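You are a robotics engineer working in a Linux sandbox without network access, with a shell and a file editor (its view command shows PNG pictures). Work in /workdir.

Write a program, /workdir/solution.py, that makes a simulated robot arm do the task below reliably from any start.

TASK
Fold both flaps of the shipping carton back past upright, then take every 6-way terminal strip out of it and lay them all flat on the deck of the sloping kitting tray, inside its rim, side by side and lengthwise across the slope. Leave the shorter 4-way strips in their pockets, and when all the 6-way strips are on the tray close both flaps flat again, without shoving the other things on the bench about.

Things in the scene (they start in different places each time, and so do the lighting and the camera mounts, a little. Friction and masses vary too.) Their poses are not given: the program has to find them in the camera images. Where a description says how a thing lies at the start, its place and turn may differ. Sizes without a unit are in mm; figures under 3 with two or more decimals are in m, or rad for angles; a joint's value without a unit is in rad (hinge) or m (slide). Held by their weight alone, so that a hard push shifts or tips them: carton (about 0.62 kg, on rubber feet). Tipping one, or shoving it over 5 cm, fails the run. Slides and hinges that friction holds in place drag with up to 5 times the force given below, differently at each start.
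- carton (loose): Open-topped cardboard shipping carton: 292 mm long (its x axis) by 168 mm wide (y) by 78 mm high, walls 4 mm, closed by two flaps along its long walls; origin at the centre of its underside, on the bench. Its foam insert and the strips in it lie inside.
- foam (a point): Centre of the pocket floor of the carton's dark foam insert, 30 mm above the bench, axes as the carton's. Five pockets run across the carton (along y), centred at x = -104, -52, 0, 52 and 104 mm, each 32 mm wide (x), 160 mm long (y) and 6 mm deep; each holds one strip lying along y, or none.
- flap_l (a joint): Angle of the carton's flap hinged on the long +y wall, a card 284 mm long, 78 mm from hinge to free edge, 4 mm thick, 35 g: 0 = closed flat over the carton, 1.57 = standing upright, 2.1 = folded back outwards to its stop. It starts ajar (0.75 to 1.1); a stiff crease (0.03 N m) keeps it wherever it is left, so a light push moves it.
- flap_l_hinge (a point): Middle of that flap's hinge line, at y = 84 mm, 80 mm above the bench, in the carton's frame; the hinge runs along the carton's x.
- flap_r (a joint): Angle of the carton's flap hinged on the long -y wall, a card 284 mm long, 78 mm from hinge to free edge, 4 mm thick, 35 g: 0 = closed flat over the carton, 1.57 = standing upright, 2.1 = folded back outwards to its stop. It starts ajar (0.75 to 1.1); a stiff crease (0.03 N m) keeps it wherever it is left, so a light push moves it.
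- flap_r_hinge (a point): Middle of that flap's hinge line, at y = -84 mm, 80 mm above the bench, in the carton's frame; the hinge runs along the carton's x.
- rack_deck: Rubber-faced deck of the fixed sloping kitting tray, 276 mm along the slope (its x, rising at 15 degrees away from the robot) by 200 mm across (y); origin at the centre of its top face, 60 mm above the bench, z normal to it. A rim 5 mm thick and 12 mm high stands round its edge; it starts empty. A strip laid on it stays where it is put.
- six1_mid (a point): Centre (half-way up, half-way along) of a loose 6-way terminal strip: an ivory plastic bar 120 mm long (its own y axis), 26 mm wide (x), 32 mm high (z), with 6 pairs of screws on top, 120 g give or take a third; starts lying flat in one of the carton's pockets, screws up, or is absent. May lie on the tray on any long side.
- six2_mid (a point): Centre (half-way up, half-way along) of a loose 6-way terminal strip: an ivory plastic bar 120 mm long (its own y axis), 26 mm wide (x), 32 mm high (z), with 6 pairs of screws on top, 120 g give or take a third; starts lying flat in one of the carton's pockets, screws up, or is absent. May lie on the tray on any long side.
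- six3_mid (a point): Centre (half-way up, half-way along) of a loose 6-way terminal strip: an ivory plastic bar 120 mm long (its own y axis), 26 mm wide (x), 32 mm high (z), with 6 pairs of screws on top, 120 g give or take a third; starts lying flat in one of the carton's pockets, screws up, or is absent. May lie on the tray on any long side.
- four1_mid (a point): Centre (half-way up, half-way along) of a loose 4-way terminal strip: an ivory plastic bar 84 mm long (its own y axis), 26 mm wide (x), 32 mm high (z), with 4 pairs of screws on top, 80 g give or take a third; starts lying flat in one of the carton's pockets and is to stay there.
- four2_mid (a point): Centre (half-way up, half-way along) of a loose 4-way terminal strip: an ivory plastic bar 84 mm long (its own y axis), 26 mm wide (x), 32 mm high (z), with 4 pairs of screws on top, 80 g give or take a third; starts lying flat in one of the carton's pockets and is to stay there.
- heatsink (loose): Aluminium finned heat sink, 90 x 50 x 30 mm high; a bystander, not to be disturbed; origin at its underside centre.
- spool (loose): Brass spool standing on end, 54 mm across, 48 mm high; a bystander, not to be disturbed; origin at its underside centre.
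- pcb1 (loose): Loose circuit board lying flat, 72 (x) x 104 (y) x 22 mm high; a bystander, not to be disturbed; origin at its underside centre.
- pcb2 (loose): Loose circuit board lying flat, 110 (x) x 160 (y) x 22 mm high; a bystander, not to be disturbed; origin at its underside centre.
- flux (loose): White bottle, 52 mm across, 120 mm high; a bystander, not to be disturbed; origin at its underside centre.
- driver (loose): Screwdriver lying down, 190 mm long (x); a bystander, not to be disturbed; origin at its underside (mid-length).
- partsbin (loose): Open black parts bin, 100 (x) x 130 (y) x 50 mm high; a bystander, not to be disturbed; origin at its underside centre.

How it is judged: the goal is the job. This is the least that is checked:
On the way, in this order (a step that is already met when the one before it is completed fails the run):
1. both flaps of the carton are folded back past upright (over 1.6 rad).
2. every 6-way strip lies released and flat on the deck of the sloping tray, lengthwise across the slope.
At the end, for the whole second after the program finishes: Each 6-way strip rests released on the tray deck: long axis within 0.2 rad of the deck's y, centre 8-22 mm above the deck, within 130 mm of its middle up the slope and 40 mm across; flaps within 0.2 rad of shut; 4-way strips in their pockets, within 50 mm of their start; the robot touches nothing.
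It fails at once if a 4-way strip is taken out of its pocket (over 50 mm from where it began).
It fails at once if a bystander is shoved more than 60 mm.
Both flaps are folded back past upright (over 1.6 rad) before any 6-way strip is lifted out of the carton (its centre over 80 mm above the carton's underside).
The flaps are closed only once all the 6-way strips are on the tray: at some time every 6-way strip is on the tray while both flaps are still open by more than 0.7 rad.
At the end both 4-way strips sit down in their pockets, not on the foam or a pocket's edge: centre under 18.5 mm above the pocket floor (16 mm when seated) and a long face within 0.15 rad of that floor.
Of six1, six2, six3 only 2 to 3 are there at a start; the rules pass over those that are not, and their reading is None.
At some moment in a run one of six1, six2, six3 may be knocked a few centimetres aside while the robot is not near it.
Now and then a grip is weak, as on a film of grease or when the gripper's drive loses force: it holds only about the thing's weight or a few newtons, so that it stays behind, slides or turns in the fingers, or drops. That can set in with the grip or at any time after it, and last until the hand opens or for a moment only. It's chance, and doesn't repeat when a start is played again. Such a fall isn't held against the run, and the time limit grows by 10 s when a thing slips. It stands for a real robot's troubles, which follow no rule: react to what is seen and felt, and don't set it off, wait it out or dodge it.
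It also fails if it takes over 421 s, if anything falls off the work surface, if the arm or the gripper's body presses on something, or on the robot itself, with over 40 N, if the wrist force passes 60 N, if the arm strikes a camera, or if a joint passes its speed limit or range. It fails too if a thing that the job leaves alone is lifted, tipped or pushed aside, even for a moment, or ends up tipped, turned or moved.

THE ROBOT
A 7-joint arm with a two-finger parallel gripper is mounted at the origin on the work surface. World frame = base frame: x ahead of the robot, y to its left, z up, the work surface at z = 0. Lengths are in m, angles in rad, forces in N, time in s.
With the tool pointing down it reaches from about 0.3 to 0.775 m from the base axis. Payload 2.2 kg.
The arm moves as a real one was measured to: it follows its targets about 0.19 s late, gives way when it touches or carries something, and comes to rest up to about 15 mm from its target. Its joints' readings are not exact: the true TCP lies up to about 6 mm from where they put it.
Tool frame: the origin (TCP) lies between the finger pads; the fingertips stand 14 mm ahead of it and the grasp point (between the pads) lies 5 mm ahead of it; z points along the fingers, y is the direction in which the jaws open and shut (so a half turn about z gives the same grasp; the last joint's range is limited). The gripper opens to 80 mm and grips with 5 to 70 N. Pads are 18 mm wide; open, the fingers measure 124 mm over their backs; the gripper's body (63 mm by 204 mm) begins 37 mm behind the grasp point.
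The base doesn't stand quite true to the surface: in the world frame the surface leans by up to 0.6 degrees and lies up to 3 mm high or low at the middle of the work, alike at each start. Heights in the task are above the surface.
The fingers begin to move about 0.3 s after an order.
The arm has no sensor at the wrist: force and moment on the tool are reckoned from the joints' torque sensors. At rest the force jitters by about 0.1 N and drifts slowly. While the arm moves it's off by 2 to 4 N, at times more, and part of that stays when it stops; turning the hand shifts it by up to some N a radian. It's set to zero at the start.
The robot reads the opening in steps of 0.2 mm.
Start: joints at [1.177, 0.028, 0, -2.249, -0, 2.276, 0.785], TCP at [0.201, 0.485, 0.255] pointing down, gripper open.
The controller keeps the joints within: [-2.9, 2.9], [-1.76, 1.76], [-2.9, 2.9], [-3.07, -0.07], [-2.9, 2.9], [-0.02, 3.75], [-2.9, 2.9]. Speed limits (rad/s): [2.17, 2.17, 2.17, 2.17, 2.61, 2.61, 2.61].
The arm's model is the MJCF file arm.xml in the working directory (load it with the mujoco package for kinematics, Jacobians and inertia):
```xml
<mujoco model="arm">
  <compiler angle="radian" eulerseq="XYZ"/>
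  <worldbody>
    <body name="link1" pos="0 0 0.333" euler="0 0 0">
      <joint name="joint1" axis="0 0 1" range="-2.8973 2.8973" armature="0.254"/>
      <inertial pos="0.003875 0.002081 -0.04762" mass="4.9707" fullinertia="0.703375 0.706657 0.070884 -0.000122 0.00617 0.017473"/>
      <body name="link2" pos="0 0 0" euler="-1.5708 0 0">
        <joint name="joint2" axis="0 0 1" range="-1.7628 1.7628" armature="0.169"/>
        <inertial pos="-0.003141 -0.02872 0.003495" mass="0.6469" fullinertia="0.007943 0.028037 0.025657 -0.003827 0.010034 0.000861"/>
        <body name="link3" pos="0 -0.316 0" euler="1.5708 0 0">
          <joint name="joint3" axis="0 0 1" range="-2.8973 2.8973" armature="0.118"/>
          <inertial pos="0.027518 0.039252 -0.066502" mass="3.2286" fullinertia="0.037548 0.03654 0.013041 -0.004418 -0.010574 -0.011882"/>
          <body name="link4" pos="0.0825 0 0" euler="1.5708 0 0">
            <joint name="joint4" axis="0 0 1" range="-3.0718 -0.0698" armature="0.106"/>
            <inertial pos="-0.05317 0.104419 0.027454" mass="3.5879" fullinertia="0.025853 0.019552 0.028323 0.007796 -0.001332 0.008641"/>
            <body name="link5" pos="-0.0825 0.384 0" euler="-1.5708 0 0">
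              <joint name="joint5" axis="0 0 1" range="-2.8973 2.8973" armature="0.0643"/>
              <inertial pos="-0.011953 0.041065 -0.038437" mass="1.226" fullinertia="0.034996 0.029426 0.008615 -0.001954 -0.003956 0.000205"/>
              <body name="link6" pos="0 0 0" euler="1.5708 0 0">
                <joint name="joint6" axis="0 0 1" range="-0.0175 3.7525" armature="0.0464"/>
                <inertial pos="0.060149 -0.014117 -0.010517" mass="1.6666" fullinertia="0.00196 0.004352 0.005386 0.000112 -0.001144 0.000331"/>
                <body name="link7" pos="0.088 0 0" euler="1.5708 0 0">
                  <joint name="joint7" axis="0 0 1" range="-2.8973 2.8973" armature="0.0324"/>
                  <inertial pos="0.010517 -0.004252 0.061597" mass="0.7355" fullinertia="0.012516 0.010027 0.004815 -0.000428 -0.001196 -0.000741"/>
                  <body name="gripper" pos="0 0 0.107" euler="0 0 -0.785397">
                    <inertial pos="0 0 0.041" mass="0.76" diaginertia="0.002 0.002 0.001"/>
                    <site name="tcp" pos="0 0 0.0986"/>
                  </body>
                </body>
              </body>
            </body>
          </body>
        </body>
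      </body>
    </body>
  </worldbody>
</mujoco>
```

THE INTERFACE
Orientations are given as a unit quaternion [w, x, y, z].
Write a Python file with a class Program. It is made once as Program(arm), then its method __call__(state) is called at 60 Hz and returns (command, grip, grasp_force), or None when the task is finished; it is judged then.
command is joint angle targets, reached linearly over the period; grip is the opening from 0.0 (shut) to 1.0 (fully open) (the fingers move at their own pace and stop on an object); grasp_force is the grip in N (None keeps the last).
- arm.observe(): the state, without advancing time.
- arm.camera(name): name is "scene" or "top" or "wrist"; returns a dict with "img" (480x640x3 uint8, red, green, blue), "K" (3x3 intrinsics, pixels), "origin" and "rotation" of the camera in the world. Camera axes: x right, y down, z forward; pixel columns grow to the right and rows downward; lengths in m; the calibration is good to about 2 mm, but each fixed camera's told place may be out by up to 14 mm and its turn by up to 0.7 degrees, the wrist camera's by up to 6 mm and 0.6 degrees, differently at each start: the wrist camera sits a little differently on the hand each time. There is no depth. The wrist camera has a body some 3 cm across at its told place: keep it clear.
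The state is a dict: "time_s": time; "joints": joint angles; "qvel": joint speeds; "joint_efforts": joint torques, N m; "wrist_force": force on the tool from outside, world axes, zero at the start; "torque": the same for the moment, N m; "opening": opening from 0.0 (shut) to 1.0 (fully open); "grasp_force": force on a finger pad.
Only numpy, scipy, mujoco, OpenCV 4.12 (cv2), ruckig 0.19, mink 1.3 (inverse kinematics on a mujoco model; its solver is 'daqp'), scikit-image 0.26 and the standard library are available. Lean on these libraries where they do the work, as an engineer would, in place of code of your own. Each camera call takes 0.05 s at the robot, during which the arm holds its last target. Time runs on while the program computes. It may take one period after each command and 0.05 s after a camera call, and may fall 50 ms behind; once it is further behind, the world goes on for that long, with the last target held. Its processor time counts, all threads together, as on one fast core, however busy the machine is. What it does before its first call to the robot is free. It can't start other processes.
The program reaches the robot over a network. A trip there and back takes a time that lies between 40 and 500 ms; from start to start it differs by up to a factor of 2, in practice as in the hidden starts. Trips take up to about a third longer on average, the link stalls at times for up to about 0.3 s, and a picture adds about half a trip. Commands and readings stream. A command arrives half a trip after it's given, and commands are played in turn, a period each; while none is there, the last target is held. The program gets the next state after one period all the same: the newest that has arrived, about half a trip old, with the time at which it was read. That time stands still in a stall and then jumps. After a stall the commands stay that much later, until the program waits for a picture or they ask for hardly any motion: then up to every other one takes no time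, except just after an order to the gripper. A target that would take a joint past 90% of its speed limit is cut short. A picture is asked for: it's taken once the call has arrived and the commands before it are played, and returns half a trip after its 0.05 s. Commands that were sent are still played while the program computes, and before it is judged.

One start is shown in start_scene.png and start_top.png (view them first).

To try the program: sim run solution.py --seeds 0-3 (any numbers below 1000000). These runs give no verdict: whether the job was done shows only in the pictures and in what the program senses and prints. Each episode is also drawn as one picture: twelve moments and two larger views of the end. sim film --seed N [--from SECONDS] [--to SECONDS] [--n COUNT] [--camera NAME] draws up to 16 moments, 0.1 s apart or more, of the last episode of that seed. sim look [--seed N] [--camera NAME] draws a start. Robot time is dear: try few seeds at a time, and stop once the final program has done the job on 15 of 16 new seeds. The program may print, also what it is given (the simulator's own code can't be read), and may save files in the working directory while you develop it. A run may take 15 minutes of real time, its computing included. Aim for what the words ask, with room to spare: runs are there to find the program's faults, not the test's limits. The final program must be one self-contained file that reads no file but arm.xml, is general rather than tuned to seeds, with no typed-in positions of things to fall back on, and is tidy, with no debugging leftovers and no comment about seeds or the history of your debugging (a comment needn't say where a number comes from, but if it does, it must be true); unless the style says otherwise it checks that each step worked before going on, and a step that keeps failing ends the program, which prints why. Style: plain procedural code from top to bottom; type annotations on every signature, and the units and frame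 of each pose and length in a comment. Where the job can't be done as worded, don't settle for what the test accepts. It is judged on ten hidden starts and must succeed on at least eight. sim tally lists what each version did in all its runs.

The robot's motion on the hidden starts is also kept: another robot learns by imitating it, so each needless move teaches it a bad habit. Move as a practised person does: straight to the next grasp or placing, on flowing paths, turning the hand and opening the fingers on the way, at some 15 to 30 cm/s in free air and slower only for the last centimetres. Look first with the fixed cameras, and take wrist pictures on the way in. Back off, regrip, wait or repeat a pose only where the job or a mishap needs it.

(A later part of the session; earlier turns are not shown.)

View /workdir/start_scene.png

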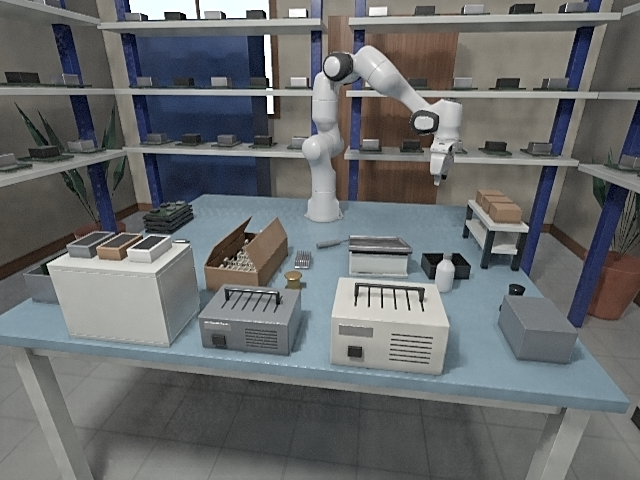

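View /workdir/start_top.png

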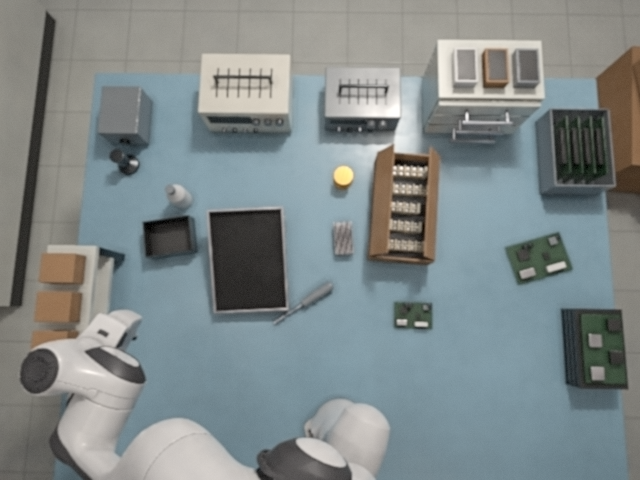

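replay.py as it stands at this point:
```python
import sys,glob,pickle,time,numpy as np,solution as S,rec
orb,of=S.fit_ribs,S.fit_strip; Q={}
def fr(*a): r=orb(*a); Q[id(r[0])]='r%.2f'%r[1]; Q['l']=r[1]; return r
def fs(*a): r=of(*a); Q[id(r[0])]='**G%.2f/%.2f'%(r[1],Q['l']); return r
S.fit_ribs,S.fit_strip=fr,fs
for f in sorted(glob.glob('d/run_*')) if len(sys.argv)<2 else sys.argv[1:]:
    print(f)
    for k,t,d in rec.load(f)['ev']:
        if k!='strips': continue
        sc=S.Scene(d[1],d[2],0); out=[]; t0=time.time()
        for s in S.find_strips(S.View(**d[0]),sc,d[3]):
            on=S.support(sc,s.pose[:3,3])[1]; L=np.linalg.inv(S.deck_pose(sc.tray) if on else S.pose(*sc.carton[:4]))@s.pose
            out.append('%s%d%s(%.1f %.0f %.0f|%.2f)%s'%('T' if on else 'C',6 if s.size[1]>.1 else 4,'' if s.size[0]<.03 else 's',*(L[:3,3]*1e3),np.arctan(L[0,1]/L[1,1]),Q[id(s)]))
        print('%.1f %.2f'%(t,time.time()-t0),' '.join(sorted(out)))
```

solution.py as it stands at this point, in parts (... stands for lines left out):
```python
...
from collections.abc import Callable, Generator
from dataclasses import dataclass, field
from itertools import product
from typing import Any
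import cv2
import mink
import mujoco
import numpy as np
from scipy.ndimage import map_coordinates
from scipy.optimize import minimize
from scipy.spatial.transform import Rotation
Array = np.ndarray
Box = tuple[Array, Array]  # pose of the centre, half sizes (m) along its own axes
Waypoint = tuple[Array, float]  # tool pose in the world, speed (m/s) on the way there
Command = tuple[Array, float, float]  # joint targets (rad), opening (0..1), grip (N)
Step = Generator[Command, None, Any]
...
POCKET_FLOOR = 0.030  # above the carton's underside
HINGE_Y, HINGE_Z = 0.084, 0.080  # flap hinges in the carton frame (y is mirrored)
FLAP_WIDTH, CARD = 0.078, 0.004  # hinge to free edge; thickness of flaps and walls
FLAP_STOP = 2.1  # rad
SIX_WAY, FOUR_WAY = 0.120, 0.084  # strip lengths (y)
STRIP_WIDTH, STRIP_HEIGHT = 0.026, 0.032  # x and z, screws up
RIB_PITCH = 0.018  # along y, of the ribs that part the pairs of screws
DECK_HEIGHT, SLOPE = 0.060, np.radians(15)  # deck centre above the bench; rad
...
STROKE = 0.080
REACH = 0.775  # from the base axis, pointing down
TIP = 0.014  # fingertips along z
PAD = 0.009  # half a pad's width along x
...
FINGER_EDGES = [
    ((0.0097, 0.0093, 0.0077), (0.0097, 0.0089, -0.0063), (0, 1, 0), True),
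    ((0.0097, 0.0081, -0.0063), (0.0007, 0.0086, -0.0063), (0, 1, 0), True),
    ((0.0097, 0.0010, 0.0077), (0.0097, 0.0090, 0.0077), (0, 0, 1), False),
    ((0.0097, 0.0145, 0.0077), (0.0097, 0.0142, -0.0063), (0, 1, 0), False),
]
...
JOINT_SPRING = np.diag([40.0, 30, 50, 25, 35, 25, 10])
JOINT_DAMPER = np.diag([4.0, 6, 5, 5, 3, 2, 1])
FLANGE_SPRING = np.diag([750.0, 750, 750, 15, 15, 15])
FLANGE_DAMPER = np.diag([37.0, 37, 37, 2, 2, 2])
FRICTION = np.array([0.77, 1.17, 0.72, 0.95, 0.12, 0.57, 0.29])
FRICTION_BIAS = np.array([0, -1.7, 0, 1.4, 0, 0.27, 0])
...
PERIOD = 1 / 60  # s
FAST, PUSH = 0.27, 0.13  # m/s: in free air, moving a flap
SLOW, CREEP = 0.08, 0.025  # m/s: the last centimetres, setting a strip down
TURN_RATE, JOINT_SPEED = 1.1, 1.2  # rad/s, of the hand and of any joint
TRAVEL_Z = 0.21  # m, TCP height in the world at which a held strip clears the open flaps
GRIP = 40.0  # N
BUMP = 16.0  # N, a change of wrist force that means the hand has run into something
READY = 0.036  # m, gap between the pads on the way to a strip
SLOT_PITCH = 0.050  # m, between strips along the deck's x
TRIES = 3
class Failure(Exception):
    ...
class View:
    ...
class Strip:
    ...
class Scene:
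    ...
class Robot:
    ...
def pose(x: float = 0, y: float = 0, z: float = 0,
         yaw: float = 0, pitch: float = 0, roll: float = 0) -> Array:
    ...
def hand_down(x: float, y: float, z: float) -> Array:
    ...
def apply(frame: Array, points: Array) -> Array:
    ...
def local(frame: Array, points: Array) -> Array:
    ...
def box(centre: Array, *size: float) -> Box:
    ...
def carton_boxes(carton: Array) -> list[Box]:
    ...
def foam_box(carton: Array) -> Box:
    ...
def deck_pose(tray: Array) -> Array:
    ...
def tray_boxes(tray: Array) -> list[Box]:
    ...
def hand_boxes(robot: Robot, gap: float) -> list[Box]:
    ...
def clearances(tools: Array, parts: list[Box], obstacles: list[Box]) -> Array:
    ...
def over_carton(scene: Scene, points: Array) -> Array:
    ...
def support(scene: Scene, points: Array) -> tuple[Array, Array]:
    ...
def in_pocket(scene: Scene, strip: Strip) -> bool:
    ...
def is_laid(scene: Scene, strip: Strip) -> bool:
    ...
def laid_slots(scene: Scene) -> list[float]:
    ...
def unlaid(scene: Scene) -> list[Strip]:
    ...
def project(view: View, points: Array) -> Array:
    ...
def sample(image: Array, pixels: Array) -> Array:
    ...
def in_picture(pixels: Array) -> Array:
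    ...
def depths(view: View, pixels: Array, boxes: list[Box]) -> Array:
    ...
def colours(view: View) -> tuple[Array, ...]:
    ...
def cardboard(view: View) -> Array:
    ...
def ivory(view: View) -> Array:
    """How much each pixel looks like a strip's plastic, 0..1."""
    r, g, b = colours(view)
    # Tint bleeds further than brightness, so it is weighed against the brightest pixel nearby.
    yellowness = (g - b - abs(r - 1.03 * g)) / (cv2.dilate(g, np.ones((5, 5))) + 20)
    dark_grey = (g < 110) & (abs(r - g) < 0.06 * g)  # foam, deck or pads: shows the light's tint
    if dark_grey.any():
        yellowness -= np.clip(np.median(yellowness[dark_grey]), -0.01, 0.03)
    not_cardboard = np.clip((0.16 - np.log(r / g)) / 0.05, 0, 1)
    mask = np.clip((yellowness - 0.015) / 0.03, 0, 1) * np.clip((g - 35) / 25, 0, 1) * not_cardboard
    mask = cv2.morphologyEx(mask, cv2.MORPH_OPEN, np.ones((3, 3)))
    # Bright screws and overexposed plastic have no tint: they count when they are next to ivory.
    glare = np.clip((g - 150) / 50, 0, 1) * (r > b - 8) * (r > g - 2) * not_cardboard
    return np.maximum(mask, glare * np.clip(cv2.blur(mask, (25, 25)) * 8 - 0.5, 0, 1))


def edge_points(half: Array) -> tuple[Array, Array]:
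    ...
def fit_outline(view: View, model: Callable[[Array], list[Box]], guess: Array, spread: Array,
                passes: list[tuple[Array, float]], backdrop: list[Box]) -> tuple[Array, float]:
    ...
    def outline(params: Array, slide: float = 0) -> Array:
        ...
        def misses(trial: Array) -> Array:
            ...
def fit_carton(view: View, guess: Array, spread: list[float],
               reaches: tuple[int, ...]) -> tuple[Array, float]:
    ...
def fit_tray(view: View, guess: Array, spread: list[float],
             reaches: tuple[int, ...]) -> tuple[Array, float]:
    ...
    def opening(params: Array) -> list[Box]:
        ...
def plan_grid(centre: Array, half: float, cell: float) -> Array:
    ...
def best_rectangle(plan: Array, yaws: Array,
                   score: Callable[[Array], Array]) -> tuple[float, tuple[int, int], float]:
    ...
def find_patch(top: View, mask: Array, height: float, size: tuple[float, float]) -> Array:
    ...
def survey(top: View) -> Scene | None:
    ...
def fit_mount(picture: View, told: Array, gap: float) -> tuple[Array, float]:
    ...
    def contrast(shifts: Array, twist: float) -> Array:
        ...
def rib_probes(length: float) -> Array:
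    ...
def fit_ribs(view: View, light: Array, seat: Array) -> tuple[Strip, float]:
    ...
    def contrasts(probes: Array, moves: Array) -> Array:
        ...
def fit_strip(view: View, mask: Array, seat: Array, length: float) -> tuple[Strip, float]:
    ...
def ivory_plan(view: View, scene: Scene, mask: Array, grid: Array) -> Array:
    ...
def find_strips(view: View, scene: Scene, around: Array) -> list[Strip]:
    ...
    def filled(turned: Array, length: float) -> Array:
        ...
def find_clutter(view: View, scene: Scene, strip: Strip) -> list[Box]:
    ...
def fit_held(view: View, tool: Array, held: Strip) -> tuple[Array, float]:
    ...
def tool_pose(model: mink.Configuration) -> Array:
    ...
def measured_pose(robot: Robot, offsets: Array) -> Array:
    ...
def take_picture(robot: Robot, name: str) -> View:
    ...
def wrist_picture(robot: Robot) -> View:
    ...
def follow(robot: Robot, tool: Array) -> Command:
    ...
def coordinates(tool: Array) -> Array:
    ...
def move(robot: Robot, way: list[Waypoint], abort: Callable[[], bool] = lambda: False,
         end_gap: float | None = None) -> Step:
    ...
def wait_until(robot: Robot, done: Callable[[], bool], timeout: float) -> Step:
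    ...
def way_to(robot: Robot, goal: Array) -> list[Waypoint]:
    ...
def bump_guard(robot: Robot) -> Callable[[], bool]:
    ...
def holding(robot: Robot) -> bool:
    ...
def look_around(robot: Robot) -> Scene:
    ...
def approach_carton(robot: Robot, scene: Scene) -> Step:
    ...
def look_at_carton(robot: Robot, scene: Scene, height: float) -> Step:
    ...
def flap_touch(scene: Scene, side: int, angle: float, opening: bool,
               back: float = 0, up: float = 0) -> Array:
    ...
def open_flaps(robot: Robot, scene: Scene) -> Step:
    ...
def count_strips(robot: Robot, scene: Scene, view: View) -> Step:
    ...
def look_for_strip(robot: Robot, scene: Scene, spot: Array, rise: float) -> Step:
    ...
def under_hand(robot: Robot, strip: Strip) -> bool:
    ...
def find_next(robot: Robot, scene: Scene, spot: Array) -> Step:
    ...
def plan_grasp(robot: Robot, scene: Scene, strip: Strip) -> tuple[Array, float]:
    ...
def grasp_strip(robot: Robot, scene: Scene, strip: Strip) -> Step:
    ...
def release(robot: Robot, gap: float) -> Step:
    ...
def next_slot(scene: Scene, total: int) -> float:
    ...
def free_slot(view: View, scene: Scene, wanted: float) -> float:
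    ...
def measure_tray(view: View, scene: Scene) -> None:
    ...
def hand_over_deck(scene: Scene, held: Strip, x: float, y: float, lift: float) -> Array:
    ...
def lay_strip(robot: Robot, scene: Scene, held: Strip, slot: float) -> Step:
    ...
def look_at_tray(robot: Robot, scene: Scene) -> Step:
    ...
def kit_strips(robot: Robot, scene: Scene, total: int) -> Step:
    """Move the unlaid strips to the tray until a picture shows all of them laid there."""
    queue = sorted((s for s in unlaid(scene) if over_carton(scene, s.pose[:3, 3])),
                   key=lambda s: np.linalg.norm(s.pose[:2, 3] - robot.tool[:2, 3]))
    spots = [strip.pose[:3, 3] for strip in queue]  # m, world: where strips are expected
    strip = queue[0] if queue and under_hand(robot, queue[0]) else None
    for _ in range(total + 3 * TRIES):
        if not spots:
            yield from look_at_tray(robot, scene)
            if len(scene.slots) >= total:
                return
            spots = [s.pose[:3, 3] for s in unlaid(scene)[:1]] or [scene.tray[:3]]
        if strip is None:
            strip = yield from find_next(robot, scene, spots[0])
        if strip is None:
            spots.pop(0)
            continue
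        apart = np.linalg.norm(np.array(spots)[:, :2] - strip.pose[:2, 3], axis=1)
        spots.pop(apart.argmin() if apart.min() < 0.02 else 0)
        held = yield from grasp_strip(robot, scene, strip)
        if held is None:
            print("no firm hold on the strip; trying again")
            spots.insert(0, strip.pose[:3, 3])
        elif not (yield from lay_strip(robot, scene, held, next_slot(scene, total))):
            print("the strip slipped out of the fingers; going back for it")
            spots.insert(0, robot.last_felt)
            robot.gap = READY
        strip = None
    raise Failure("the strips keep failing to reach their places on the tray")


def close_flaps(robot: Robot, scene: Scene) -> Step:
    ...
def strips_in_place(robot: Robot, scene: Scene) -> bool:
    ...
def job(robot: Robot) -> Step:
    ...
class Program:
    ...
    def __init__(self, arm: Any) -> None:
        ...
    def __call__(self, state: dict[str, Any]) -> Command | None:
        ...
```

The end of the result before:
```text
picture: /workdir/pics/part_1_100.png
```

```bash
cd /workdir && cat solution.py hook.py > dev.py; sim run dev.py --seeds 100 > o.txt; grep -vE "wait" o.txt
```

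```text
seed 100: ran (72.74 s, 4.58 s of it while the program computed)
  peaks (forces smoothed over 0.04 s; joint_speed as a share of its limit): {'wrist_N': 5.44, 'joint_speed': 0.55}
  printed:
    0.4 carton [ 0.529  0.293 -0.001 -0.113  0.877  0.867] 0.91
    0.4 tray [ 0.49  -0.2    0.06   0.127] 1.0
    rec 0c7774
    3.7 carton [ 0.538  0.3    0.002 -0.082  1.002  0.756 -0.012 -0.01 ] 0.99
    8.9 carton [ 0.528  0.305  0.001 -0.11   1.98   2.014] 0.99
    8.9 C4(-53 3 46|0.01 0.00) C4(104 5 46|-0.02 0.00) C6(-106 11 46|-0.01 0.00) C6(2 9 46|0.01 0.00) C6(52 -3 46|-0.02 0.00)
       grasp tip [-0.  -0.  -1.5] axis [ 0.     0.1   -0.995] gap 0.036
    11.6   WEAK 16.87261015176773
    12.5   move ok=False dF 4.6
    the strip slipped out of the fingers; going back for it
    13.8 carton [ 0.533  0.305  0.002 -0.114  1.98   2.016] 0.84
    13.8 C4(-52 3 46|0.00 0.00) C4(105 5 46|-0.02 0.00) C6(-0 9 46|0.02 0.00) C6(-105 12 46|-0.00 0.00) C6(53 -2 46|-0.02 0.00)
       grasp tip [ 0. -0. -5.] axis [ 0.     0.199 -0.98 ] gap 0.036
       held turn 0.00
    19.5 tray [ 0.495 -0.181  0.064  0.126] 1.0
       slot -0.010 wanted -0.010
    25.2 carton [ 0.534  0.304  0.003 -0.114  2.006  2.02 ] 0.77
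    25.2 C4(-53 3 46|0.01 0.00) C4(104 4 46|-0.01 0.00) C6(-106 12 46|0.00 0.00) C6(52 -3 46|-0.02 0.00)
       grasp tip [ 0. -0. -5.] axis [ 0. -0. -1.] gap 0.036
       held turn 0.00
    30.9 tray [ 0.496 -0.179  0.064  0.129] 1.0
       slot 0.040 wanted 0.040
    36.4 carton [ 0.534  0.304  0.003 -0.116  2.012  2.026] 0.6
    36.4 C4(-53 2 46|0.01 0.00) C6(-105 12 46|-0.00 0.00)
       grasp tip [-1.  0.  2.] axis [-0.    -0.1   -0.995] gap 0.034
       held turn 0.00
    42.2 tray [ 0.496 -0.179  0.065  0.13 ] 1.0
       slot 0.090 wanted 0.090
    46.2 tray [ 0.492 -0.18   0.063  0.124] 1.0
    46.2 T6(-11 3 15|-0.01 0.00) T6(90 9 15|0.00 -0.00)
    47.9 T6(-7 0 15|-0.01 -0.00) T6(43 4 15|0.02 -0.00) T6(95 7 15|0.00 -0.00)
    49.4 tray [ 0.494 -0.181  0.064  0.124] 1.0
    49.4 T6(-11 3 15|-0.01 0.00) T6(90 9 15|0.00 -0.00)
    51.0 T6(-10 2 15|-0.01 0.00) T6(41 6 15|0.01 0.00) T6(92 8 15|0.00 -0.00)
    52.6 tray [ 0.494 -0.18   0.064  0.125] 1.0
    52.6 T6(-11 3 15|-0.01 -0.00) T6(90 9 15|-0.00 0.00)
    54.3 T6(-9 1 15|-0.01 0.00) T6(41 6 15|0.02 0.00) T6(92 8 15|0.00 0.00)
    56.0 tray [ 0.494 -0.18   0.064  0.125] 1.0
    56.0 T6(-11 3 15|-0.01 0.00) T6(90 9 15|0.00 -0.00)
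    57.6 T6(-10 1 15|-0.01 -0.00) T6(41 5 15|0.01 -0.00) T6(92 7 15|0.00 -0.00)
    59.2 tray [ 0.494 -0.181  0.064  0.125] 1.0
    59.2 T6(-12 3 15|-0.01 0.00) T6(90 9 15|0.01 0.00)
    60.9 T6(-10 1 15|0.00 0.00) T6(40 5 15|0.02 0.00) T6(92 7 15|0.01 0.00)
    62.5 tray [ 0.494 -0.181  0.064  0.125] 1.0
    62.5 T6(-11 3 15|-0.02 0.00) T6(90 9 15|0.00 -0.00)
    64.1 T6(-10 1 15|0.01 -0.00) T6(41 5 15|0.02 -0.00) T6(92 7 15|0.00 -0.00)
    65.7 tray [ 0.494 -0.181  0.064  0.125] 1.0
    65.7 T6(-11 3 15|-0.01 0.00) T6(90 9 15|0.00 -0.00)
    67.4 T6(-10 1 15|-0.00 -0.00) T6(40 5 15|0.02 -0.00) T6(92 7 15|0.00 -0.00)
    69.0 tray [ 0.494 -0.181  0.064  0.124] 1.0
    69.0 T6(-11 3 15|-0.01 -0.00) T6(90 9 15|0.00 0.00)
    70.6 T6(-10 1 15|-0.01 0.00) T6(41 5 15|0.01 0.00) T6(92 7 15|0.01 0.00)
    stopped: the strips keep failing to reach their places on the tray
    offsets [ 0.017 -0.004  0.023]
seed 100 drawn, picture: /workdir/pics/film_51_100.png
1 run
```

```bash
cd /workdir && cat > t12.py <<'E'
import sys,numpy as np,cv2,solution as S,rec,viz
ev=[e for e in rec.load(sys.argv[1])['ev'] if e[0]=='strips']
d=min(ev,key=lambda e:abs(e[1]-float(sys.argv[2])))[2]; v=S.View(**d[0]); sc=S.Scene(d[1],d[2],0); im=v.img.copy(); P=[]
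o=S.fit_ribs
def fr(view,l,seat):
    r=o(view,l,seat); L=np.linalg.inv(S.deck_pose(sc.tray))@seat; print('seat',(L[:3,3]*1e3).round(),L[0,1].round(2),r[0].size[1],r[1]); viz.wire(im,v,[S.box(seat@S.pose(z=.016),.026,.12,.032)],(255,0,0)); return r
S.fit_ribs=fr
ob=S.best_rectangle
def br(p,y,s): P.append(p.copy()); r=ob(p,y,s); print(r); return r
S.best_rectangle=br
S.find_strips(v,sc,d[3])
pl=np.hstack([cv2.resize(p[60:170,60:170],(320,320),interpolation=0) for p in P[::2][:4]]+[np.zeros((320,320))]*(4-len(P[::2][:4])))
cv2.imwrite('m.png',np.vstack([np.hstack([im,np.dstack([S.ivory(v)*255]*3)]),np.dstack([pl*255]*3)]).astype(np.uint8)[...,::-1])
E
python t12.py 0c7774 46.2
```

View /workdir/m.png

```text
(0.0011957992101088166, (143, 113), np.float64(0.07))
(0.0008236547000706196, (143, 106), np.float64(0.07))
seat [96.  2. -1.] 0.05 0.12 0.8838972
(0.0011371227446943521, (127, 113), np.float64(0.14))
(0.0007770577212795615, (111, 130), np.float64(1.7500000000000002))
seat [55.  7. -1.] -0.02 0.12 0.43864647
(0.0011476556537672877, (115, 110), np.float64(0.14))
(0.0007490617572329938, (103, 98), np.float64(0.14))
seat [23.  3. -1.] -0.02 0.12 0.32500038
(0.0014026096323505044, (102, 106), np.float64(-3.003586580637451))
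(0.0009870444191619754, (103, 98), np.float64(-3.003586580637451))
seat [-12.  -3.  -1.] 0.01 0.12 0.873943
```

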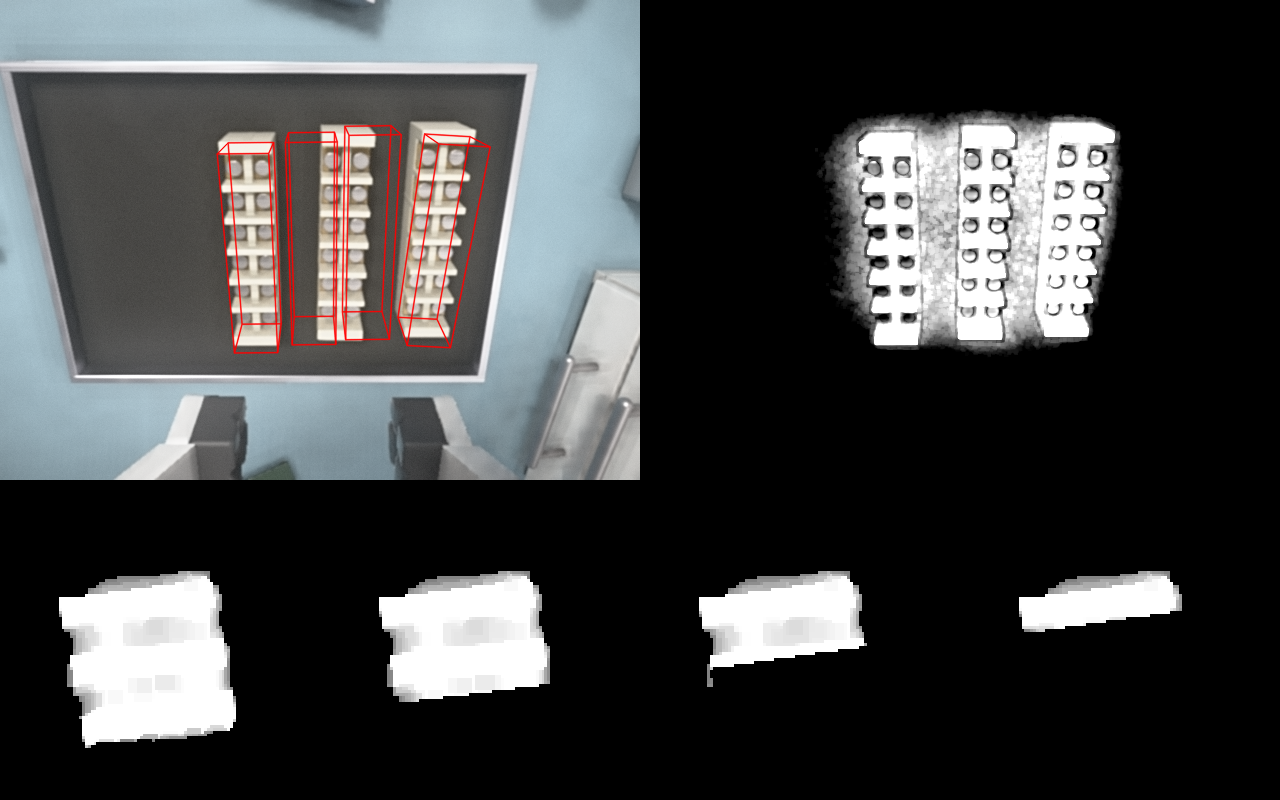

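```bash
cd /workdir && export OMP_NUM_THREADS=1; ls d/run_* | wc -l; python replay.py > r_old.txt 2>&1; python - <<'E'
s=open('solution.py').read()
def rep(a,b):
    global s
    assert s.count(a)==1,a
    s=s.replace(a,b)
rep('''    mask = np.clip((yellowness - 0.015) / 0.03, 0, 1) * np.clip((g - 35) / 25, 0, 1) * not_cardboard
''','''    # Deck and foam take on the tint of strips close by, but stay as dark as they are elsewhere.
    ground = cv2.morphologyEx(g, cv2.MORPH_OPEN, np.ones((101, 101))).clip(30, 90)
    mask = np.clip((yellowness - 0.015) / 0.03, 0, 1) * np.clip((g / ground - 1.2) / 0.3, 0, 1)
    mask = cv2.morphologyEx(mask * not_cardboard, cv2.MORPH_OPEN, np.ones((3, 3)))
''')
rep('''    mask = cv2.morphologyEx(mask, cv2.MORPH_OPEN, np.ones((3, 3)))
''','')
rep('''        if strip is None:
            spots.pop(0)
            continue
''','''        if strip is None:
            if len(scene.slots) >= total:
                return
            spots.pop(0)
            continue
''')
open('solution.py','w').write(s)
E
python t12.py 0c7774 46.2; python replay.py > r_new.txt 2>&1; cat > cmp.py <<'E'
import re
A=open('r_old.txt').read().splitlines(); B=open('r_new.txt').read().splitlines(); n=0
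key=lambda l:sorted((m[0],round(float(m[1])),int(m[2]),m[3]) for m in re.findall(r'([TC]\d)s?\((\S+) (\S+) \S+?\)(r|\*)',l))
for a,b in zip(A,B):
    if a.startswith('d/'): f=a; continue
    n+=1; ka,kb=key(a),key(b)
    if len(ka)!=len(kb) or any(x[0]!=y[0] or x[3]!=y[3] or abs(x[1]-y[1])>2 or abs(x[2]-y[2])>3 for x,y in zip(ka,kb)): print(f,'\n  ',a,'\n  ',b)
print(n,len(A),len(B))
E
python cmp.py
```

View /workdir/m.png

```text
21
(0.001557337585836649, (140, 114), np.float64(-3.017237678069088))
(0.0010648701572790742, (140, 122), np.float64(-3.017237678069088))
seat [88.  5. -1.] 0.0 0.12 0.8814145
(0.0016865205252543092, (102, 106), np.float64(-3.011890050600209))
(0.0011838648933917284, (103, 98), np.float64(-3.011890050600209))
seat [-12.  -3.  -1.] 0.01 0.12 0.87658685
(0.0016943452646955848, (122, 111), np.float64(-3.030935513977856))
(0.0011909391032531857, (123, 103), np.float64(-3.030935513977856))
seat [41.  3. -1.] -0.01 0.12 0.88530064
d/run_0b5988.pkl 
   33.7 0.13 C4(-51.3 -5 46|-0.02)r0.98 C4(47.2 -11 46|0.00)r0.65 C6(-102.6 -2 46|-0.00)r0.98 
   33.7 0.09 C4(-51.2 -4 46|-0.02)r0.98 C4(53.1 -11 46|-0.01)r0.77 C6(-102.6 -2 46|-0.00)r0.99
d/run_0c7774.pkl 
   46.2 0.28 T6(-11.2 3 15|-0.01)r0.87 T6(90.0 9 15|0.00)r0.88 
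   46.2 0.09 T6(-11.2 3 15|-0.01)r0.88 T6(40.1 7 15|0.01)r0.89 T6(90.0 9 15|0.01)r0.88
d/run_0c7774.pkl 
   49.4 0.28 T6(-11.2 3 15|-0.01)r0.88 T6(90.0 9 15|0.00)r0.90 
   49.4 0.10 T6(-11.4 3 15|-0.01)r0.88 T6(39.6 7 15|0.02)r0.88 T6(90.0 9 15|-0.00)r0.90
d/run_0c7774.pkl 
   52.6 0.26 T6(-11.5 3 15|-0.01)r0.88 T6(90.1 9 15|-0.00)r0.89 
   52.6 0.09 T6(-11.4 3 15|-0.01)r0.89 T6(39.5 7 15|0.01)r0.89 T6(89.7 9 15|0.00)r0.90
d/run_0c7774.pkl 
   56.0 0.26 T6(-11.1 3 15|-0.01)r0.88 T6(90.1 9 15|0.00)r0.89 
   56.0 0.09 T6(-11.5 3 15|-0.01)r0.88 T6(39.5 7 15|0.01)r0.88 T6(90.0 9 15|0.00)r0.89
d/run_0c7774.pkl 
   59.2 0.27 T6(-11.5 3 15|-0.01)r0.88 T6(89.8 9 15|0.01)r0.89 
   59.2 0.09 T6(-11.3 3 15|-0.01)r0.88 T6(39.2 7 15|0.02)r0.88 T6(89.7 9 15|0.00)r0.90
d/run_0c7774.pkl 
   62.5 0.28 T6(-11.1 3 15|-0.02)r0.88 T6(90.1 9 15|0.00)r0.89 
   62.5 0.08 T6(-11.5 3 15|-0.01)r0.88 T6(39.6 7 15|0.02)r0.88 T6(90.0 9 15|0.00)r0.89
d/run_0c7774.pkl 
   65.7 0.28 T6(-11.1 3 15|-0.01)r0.88 T6(90.1 9 15|0.00)r0.89 
   65.7 0.09 T6(-11.5 3 15|-0.01)r0.88 T6(39.6 7 15|0.02)r0.88 T6(90.0 9 15|0.00)r0.89
d/run_0c7774.pkl 
   69.0 0.28 T6(-11.1 3 15|-0.01)r0.88 T6(90.1 9 15|0.00)r0.89 
   69.0 0.09 T6(-11.5 3 15|-0.01)r0.87 T6(39.6 7 15|0.02)r0.88 T6(90.0 9 15|-0.00)r0.89
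d/run_18b24f.pkl 
   68.3 0.18 T6s(12.1 -19 12|0.02)**G0.98/0.47 
   68.3 0.17 T6(38.6 8 15|0.29)**G0.42/0.68 T6s(12.1 -20 12|0.02)**G0.97/0.47
d/run_23621180.pkl 
   31.1 0.09 C4s(-51.0 -2 43|0.23)**G0.45/0.61 C6(103.8 -1 46|-0.02)r0.93 
   31.1 0.07 C4(-51.5 1 46|0.02)r0.76 C6(104.1 -1 46|-0.02)r0.93
d/run_61b709.pkl 
   16.1 0.18 C4(106.7 6 46|0.01)r0.99 C4(55.2 -1 46|0.00)r0.98 C6(-100.8 -7 46|-0.02)r0.94 C6s(-47.9 -252 13|1.41)**G0.59/0.35 
   16.1 0.16 C4(106.7 6 46|0.01)r0.99 C4(55.2 -1 46|0.00)r0.98 C6(-100.8 -7 46|-0.02)r0.94 C6(-46.8 -247 16|1.41)**G0.61/0.38
d/run_61b709.pkl 
   45.8 0.50 C6(-98.9 -7 46|-0.02)r0.69 
   45.8 0.46 C6(-98.9 -7 46|-0.02)r0.69 T6s(-42.0 37 12|-0.02)**G0.40/0.22
197 218 218
```

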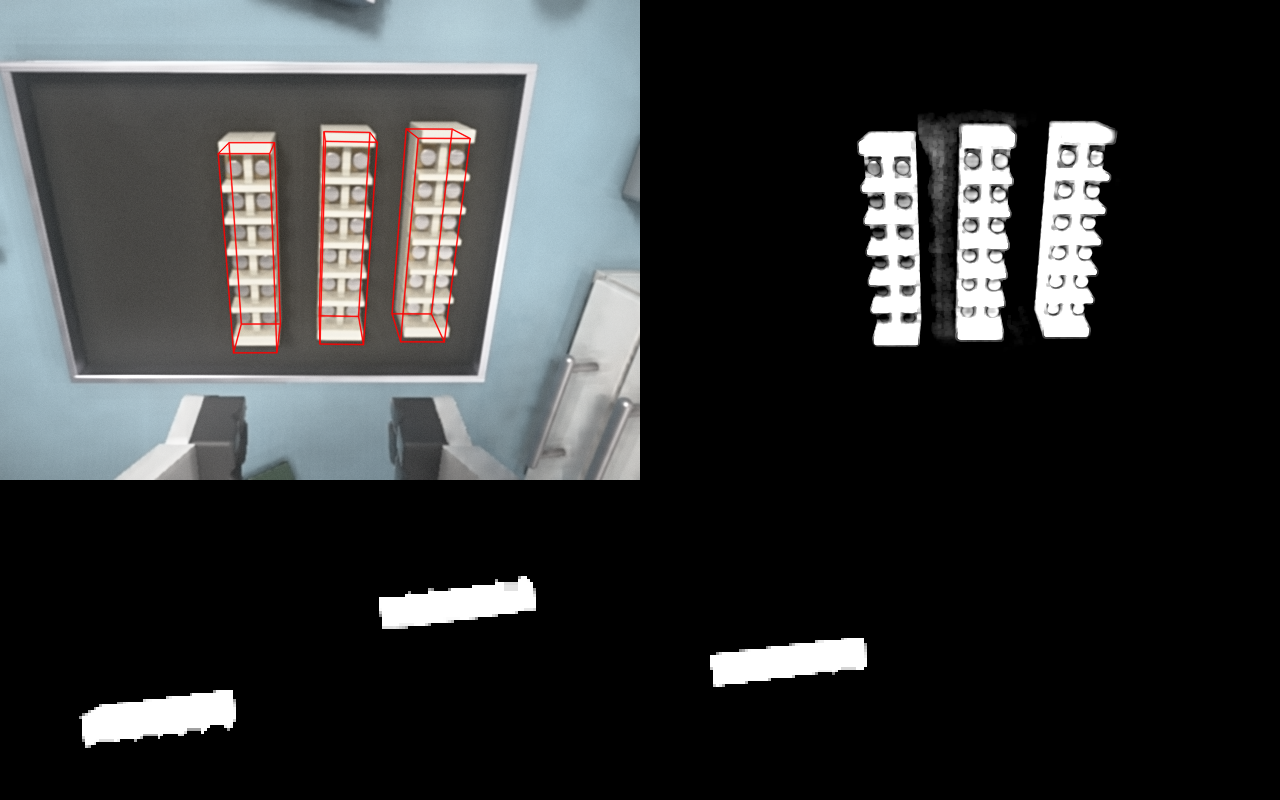

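```bash
cd /workdir && export OMP_NUM_THREADS=1; cat > t13.py <<'E'
import sys,glob,numpy as np,rec,types
from multiprocessing import Pool
src=open('solution.py').read()
EV=[(f,t,d) for f in sorted(glob.glob('d/run_*')) for k,t,d in rec.load(f)['ev'] if k=='strips']
def run(a):
    th,gain=a; S=types.ModuleType('S'); sys.modules['S']=S; exec(src.replace('ground - 1.2)','ground - %s)'%th),S.__dict__); out=[]
    for f,t,d in EV:
        v=S.View(**d[0]); v.img=np.clip(v.img*np.array(gain),0,255).astype(np.uint8); sc=S.Scene(d[1],d[2],0)
        out.append([(s.size[1],s.rough,s.pose[:3,3]) for s in S.find_strips(v,sc,d[3])])
    return out
G=[(1,1,1),(.65,.65,.65),(1.3,1.3,1.3),(1.02,1,.96),(.98,1,1.04)]
J=[(th,g) for th in(1.2,1.35,1.5) for g in G]
R=Pool(4).map(run,J); ref=R[0]
for j,r in zip(J,R):
    miss=extra=n=0
    for a,b in zip(ref,r):
        for l,ro,p in a:
            if ro: continue
            n+=1; miss+=not any(l==l2 and np.linalg.norm(p-p2)<.004 for l2,_,p2 in b)
        extra+=sum(l2>.1 and not any(np.linalg.norm(p-p2)<.02 for _,_,p in a) for l2,_,p2 in b)
    print(j,n,'miss',miss,'extra',extra)
E
python t13.py
```

```text
(1.2, (1, 1, 1)) 408 miss 0 extra 0
(1.2, (0.65, 0.65, 0.65)) 408 miss 26 extra 0
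(1.2, (1.3, 1.3, 1.3)) 408 miss 5 extra 0
(1.2, (1.02, 1, 0.96)) 408 miss 7 extra 1
(1.2, (0.98, 1, 1.04)) 408 miss 3 extra 0
(1.35, (1, 1, 1)) 408 miss 1 extra 1
(1.35, (0.65, 0.65, 0.65)) 408 miss 28 extra 0
(1.35, (1.3, 1.3, 1.3)) 408 miss 7 extra 0
(1.35, (1.02, 1, 0.96)) 408 miss 8 extra 1
(1.35, (0.98, 1, 1.04)) 408 miss 5 extra 0
(1.5, (1, 1, 1)) 408 miss 2 extra 1
(1.5, (0.65, 0.65, 0.65)) 408 miss 31 extra 0
(1.5, (1.3, 1.3, 1.3)) 408 miss 9 extra 0
(1.5, (1.02, 1, 0.96)) 408 miss 9 extra 1
(1.5, (0.98, 1, 1.04)) 408 miss 9 extra 1
```

```bash
cd /workdir && export OMP_NUM_THREADS=1; sed -i 's/g \/ ground - 1.2)/g \/ ground - 1.3)/' solution.py; cat > t14.py <<'E'
import sys,glob,numpy as np,rec,cv2,solution as S,viz
EV=[(f,t,d) for f in sorted(glob.glob('d/run_*')) for k,t,d in rec.load(f)['ev'] if k=='strips']; L=[]
for f,t,d in EV:
    sc=S.Scene(d[1],d[2],0); v=S.View(**d[0]); a=S.find_strips(v,sc,d[3]); v.img=(v.img*.65).astype(np.uint8); b=S.find_strips(v,sc,d[3])
    m=[s for s in a if not s.rough and not any(s.size[1]==q.size[1] and np.linalg.norm(s.pose[:3,3]-q.pose[:3,3])<.004 for q in b)]
    if m:
        print(f,round(t,1),len(m),len(a),len(b),v.img.mean().round()); im=np.hstack([v.img,np.dstack([S.ivory(v)*255]*3).astype(np.uint8)]); viz.wire(im,v,[S.box(s.pose,*s.size) for s in m],(255,0,0)); L.append(cv2.resize(im,(640,240)))
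L=L[:18]; L+=[L[0]*0]*(-len(L)%3); cv2.imwrite('m.png',np.vstack([np.hstack(L[i:i+3]) for i in range(0,len(L),3)])[...,::-1])
E
python t14.py
```

View /workdir/m.png

```text
d/run_0c7774.pkl 8.9 1 5 4 88.0
d/run_0c7774.pkl 13.8 1 5 4 79.0
d/run_18b24f.pkl 9.0 2 5 3 87.0
d/run_23418181.pkl 30.7 2 2 0 83.0
d/run_3cef28.pkl 30.2 1 3 2 90.0
d/run_3cef28.pkl 39.4 1 3 2 79.0
d/run_3cef28.pkl 50.3 1 3 2 79.0
d/run_5b142f.pkl 17.0 1 1 0 82.0
d/run_5b142f.pkl 35.6 1 2 1 78.0
d/run_5b142f.pkl 38.8 1 2 1 88.0
d/run_61b709.pkl 16.1 1 4 2 77.0
d/run_61b709.pkl 62.8 2 4 2 76.0
d/run_6b85ad.pkl 32.9 1 2 1 84.0
d/run_adfaef.pkl 10.0 3 5 2 81.0
d/run_adfaef.pkl 41.1 2 4 2 86.0
d/run_adfaef.pkl 67.5 1 2 1 85.0
d/run_adfaef.pkl 72.2 1 2 1 90.0
d/run_b366a2.pkl 9.8 3 5 2 90.0
```

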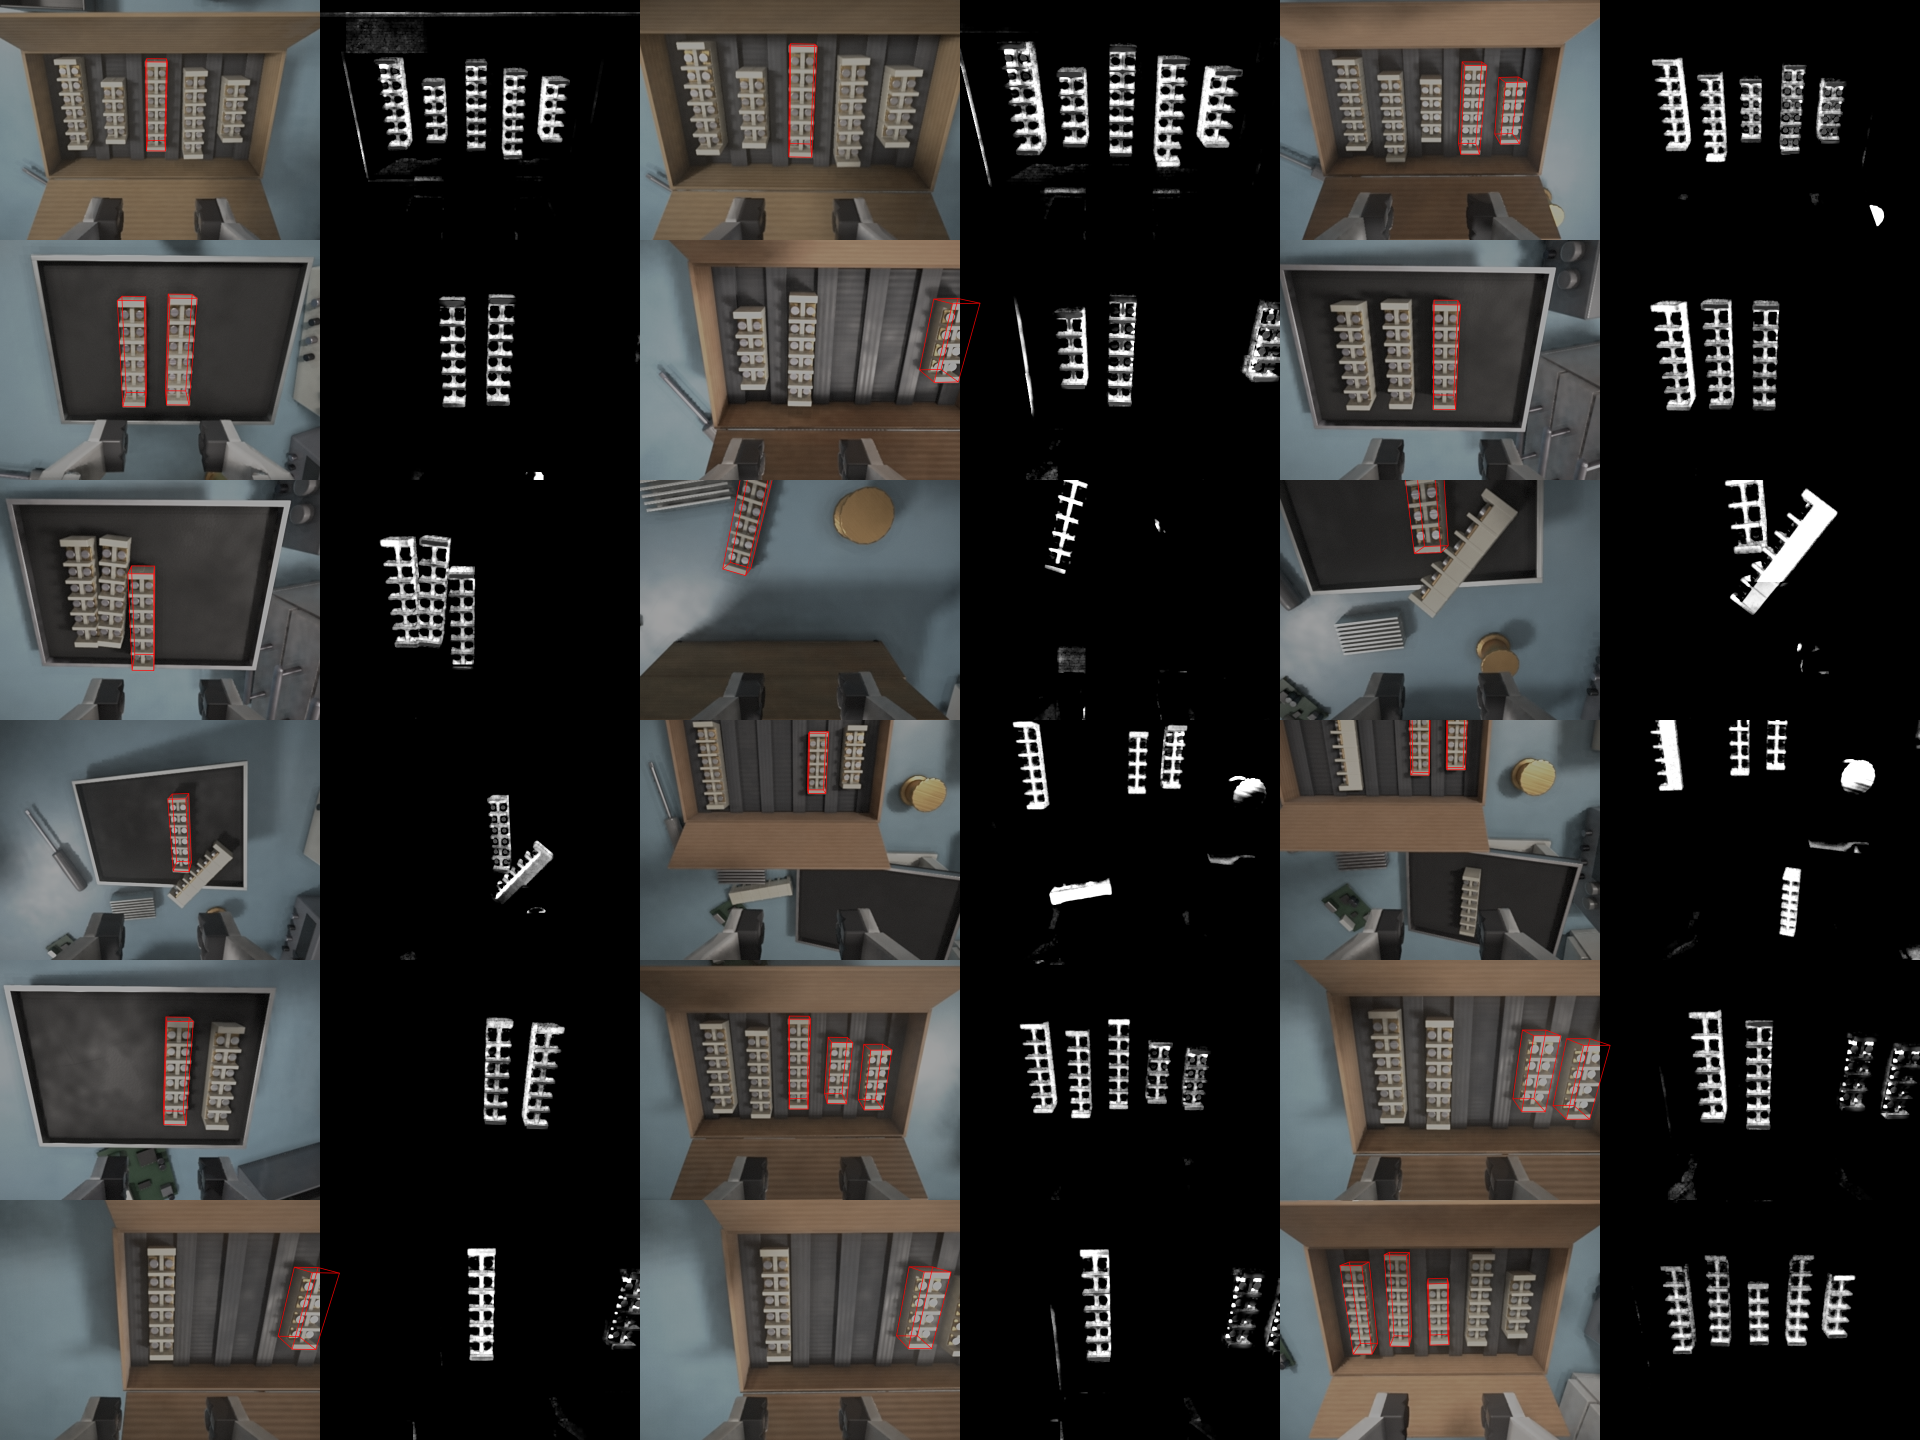

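```bash
cd /workdir && export OMP_NUM_THREADS=1; sed -i "s/src.replace('ground - 1.2)','ground - %s)'%th)/src.replace('(g - 150) \/ 50',th)/; s/for th in(1.2,1.35,1.5)/for th in('(g - 150) \/ 50','(g \/ ground - 1.6) \/ 0.6','(g - 1.2*ground - 40) \/ 40','(g - 120) \/ 50')/" t13.py; python t13.py
```

```text
('(g - 150) / 50', (1, 1, 1)) 408 miss 0 extra 0
('(g - 150) / 50', (0.65, 0.65, 0.65)) 408 miss 26 extra 0
('(g - 150) / 50', (1.3, 1.3, 1.3)) 408 miss 5 extra 0
('(g - 150) / 50', (1.02, 1, 0.96)) 408 miss 9 extra 1
('(g - 150) / 50', (0.98, 1, 1.04)) 408 miss 3 extra 0
('(g / ground - 1.6) / 0.6', (1, 1, 1)) 408 miss 8 extra 0
('(g / ground - 1.6) / 0.6', (0.65, 0.65, 0.65)) 408 miss 5 extra 0
('(g / ground - 1.6) / 0.6', (1.3, 1.3, 1.3)) 408 miss 4 extra 0
('(g / ground - 1.6) / 0.6', (1.02, 1, 0.96)) 408 miss 2 extra 0
('(g / ground - 1.6) / 0.6', (0.98, 1, 1.04)) 408 miss 2 extra 1
('(g - 1.2*ground - 40) / 40', (1, 1, 1)) 408 miss 2 extra 0
('(g - 1.2*ground - 40) / 40', (0.65, 0.65, 0.65)) 408 miss 3 extra 0
('(g - 1.2*ground - 40) / 40', (1.3, 1.3, 1.3)) 408 miss 4 extra 0
('(g - 1.2*ground - 40) / 40', (1.02, 1, 0.96)) 408 miss 2 extra 1
('(g - 1.2*ground - 40) / 40', (0.98, 1, 1.04)) 408 miss 3 extra 0
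('(g - 120) / 50', (1, 1, 1)) 408 miss 0 extra 0
('(g - 120) / 50', (0.65, 0.65, 0.65)) 408 miss 9 extra 0
('(g - 120) / 50', (1.3, 1.3, 1.3)) 408 miss 7 extra 0
('(g - 120) / 50', (1.02, 1, 0.96)) 408 miss 4 extra 1
('(g - 120) / 50', (0.98, 1, 1.04)) 408 miss 3 extra 0
```

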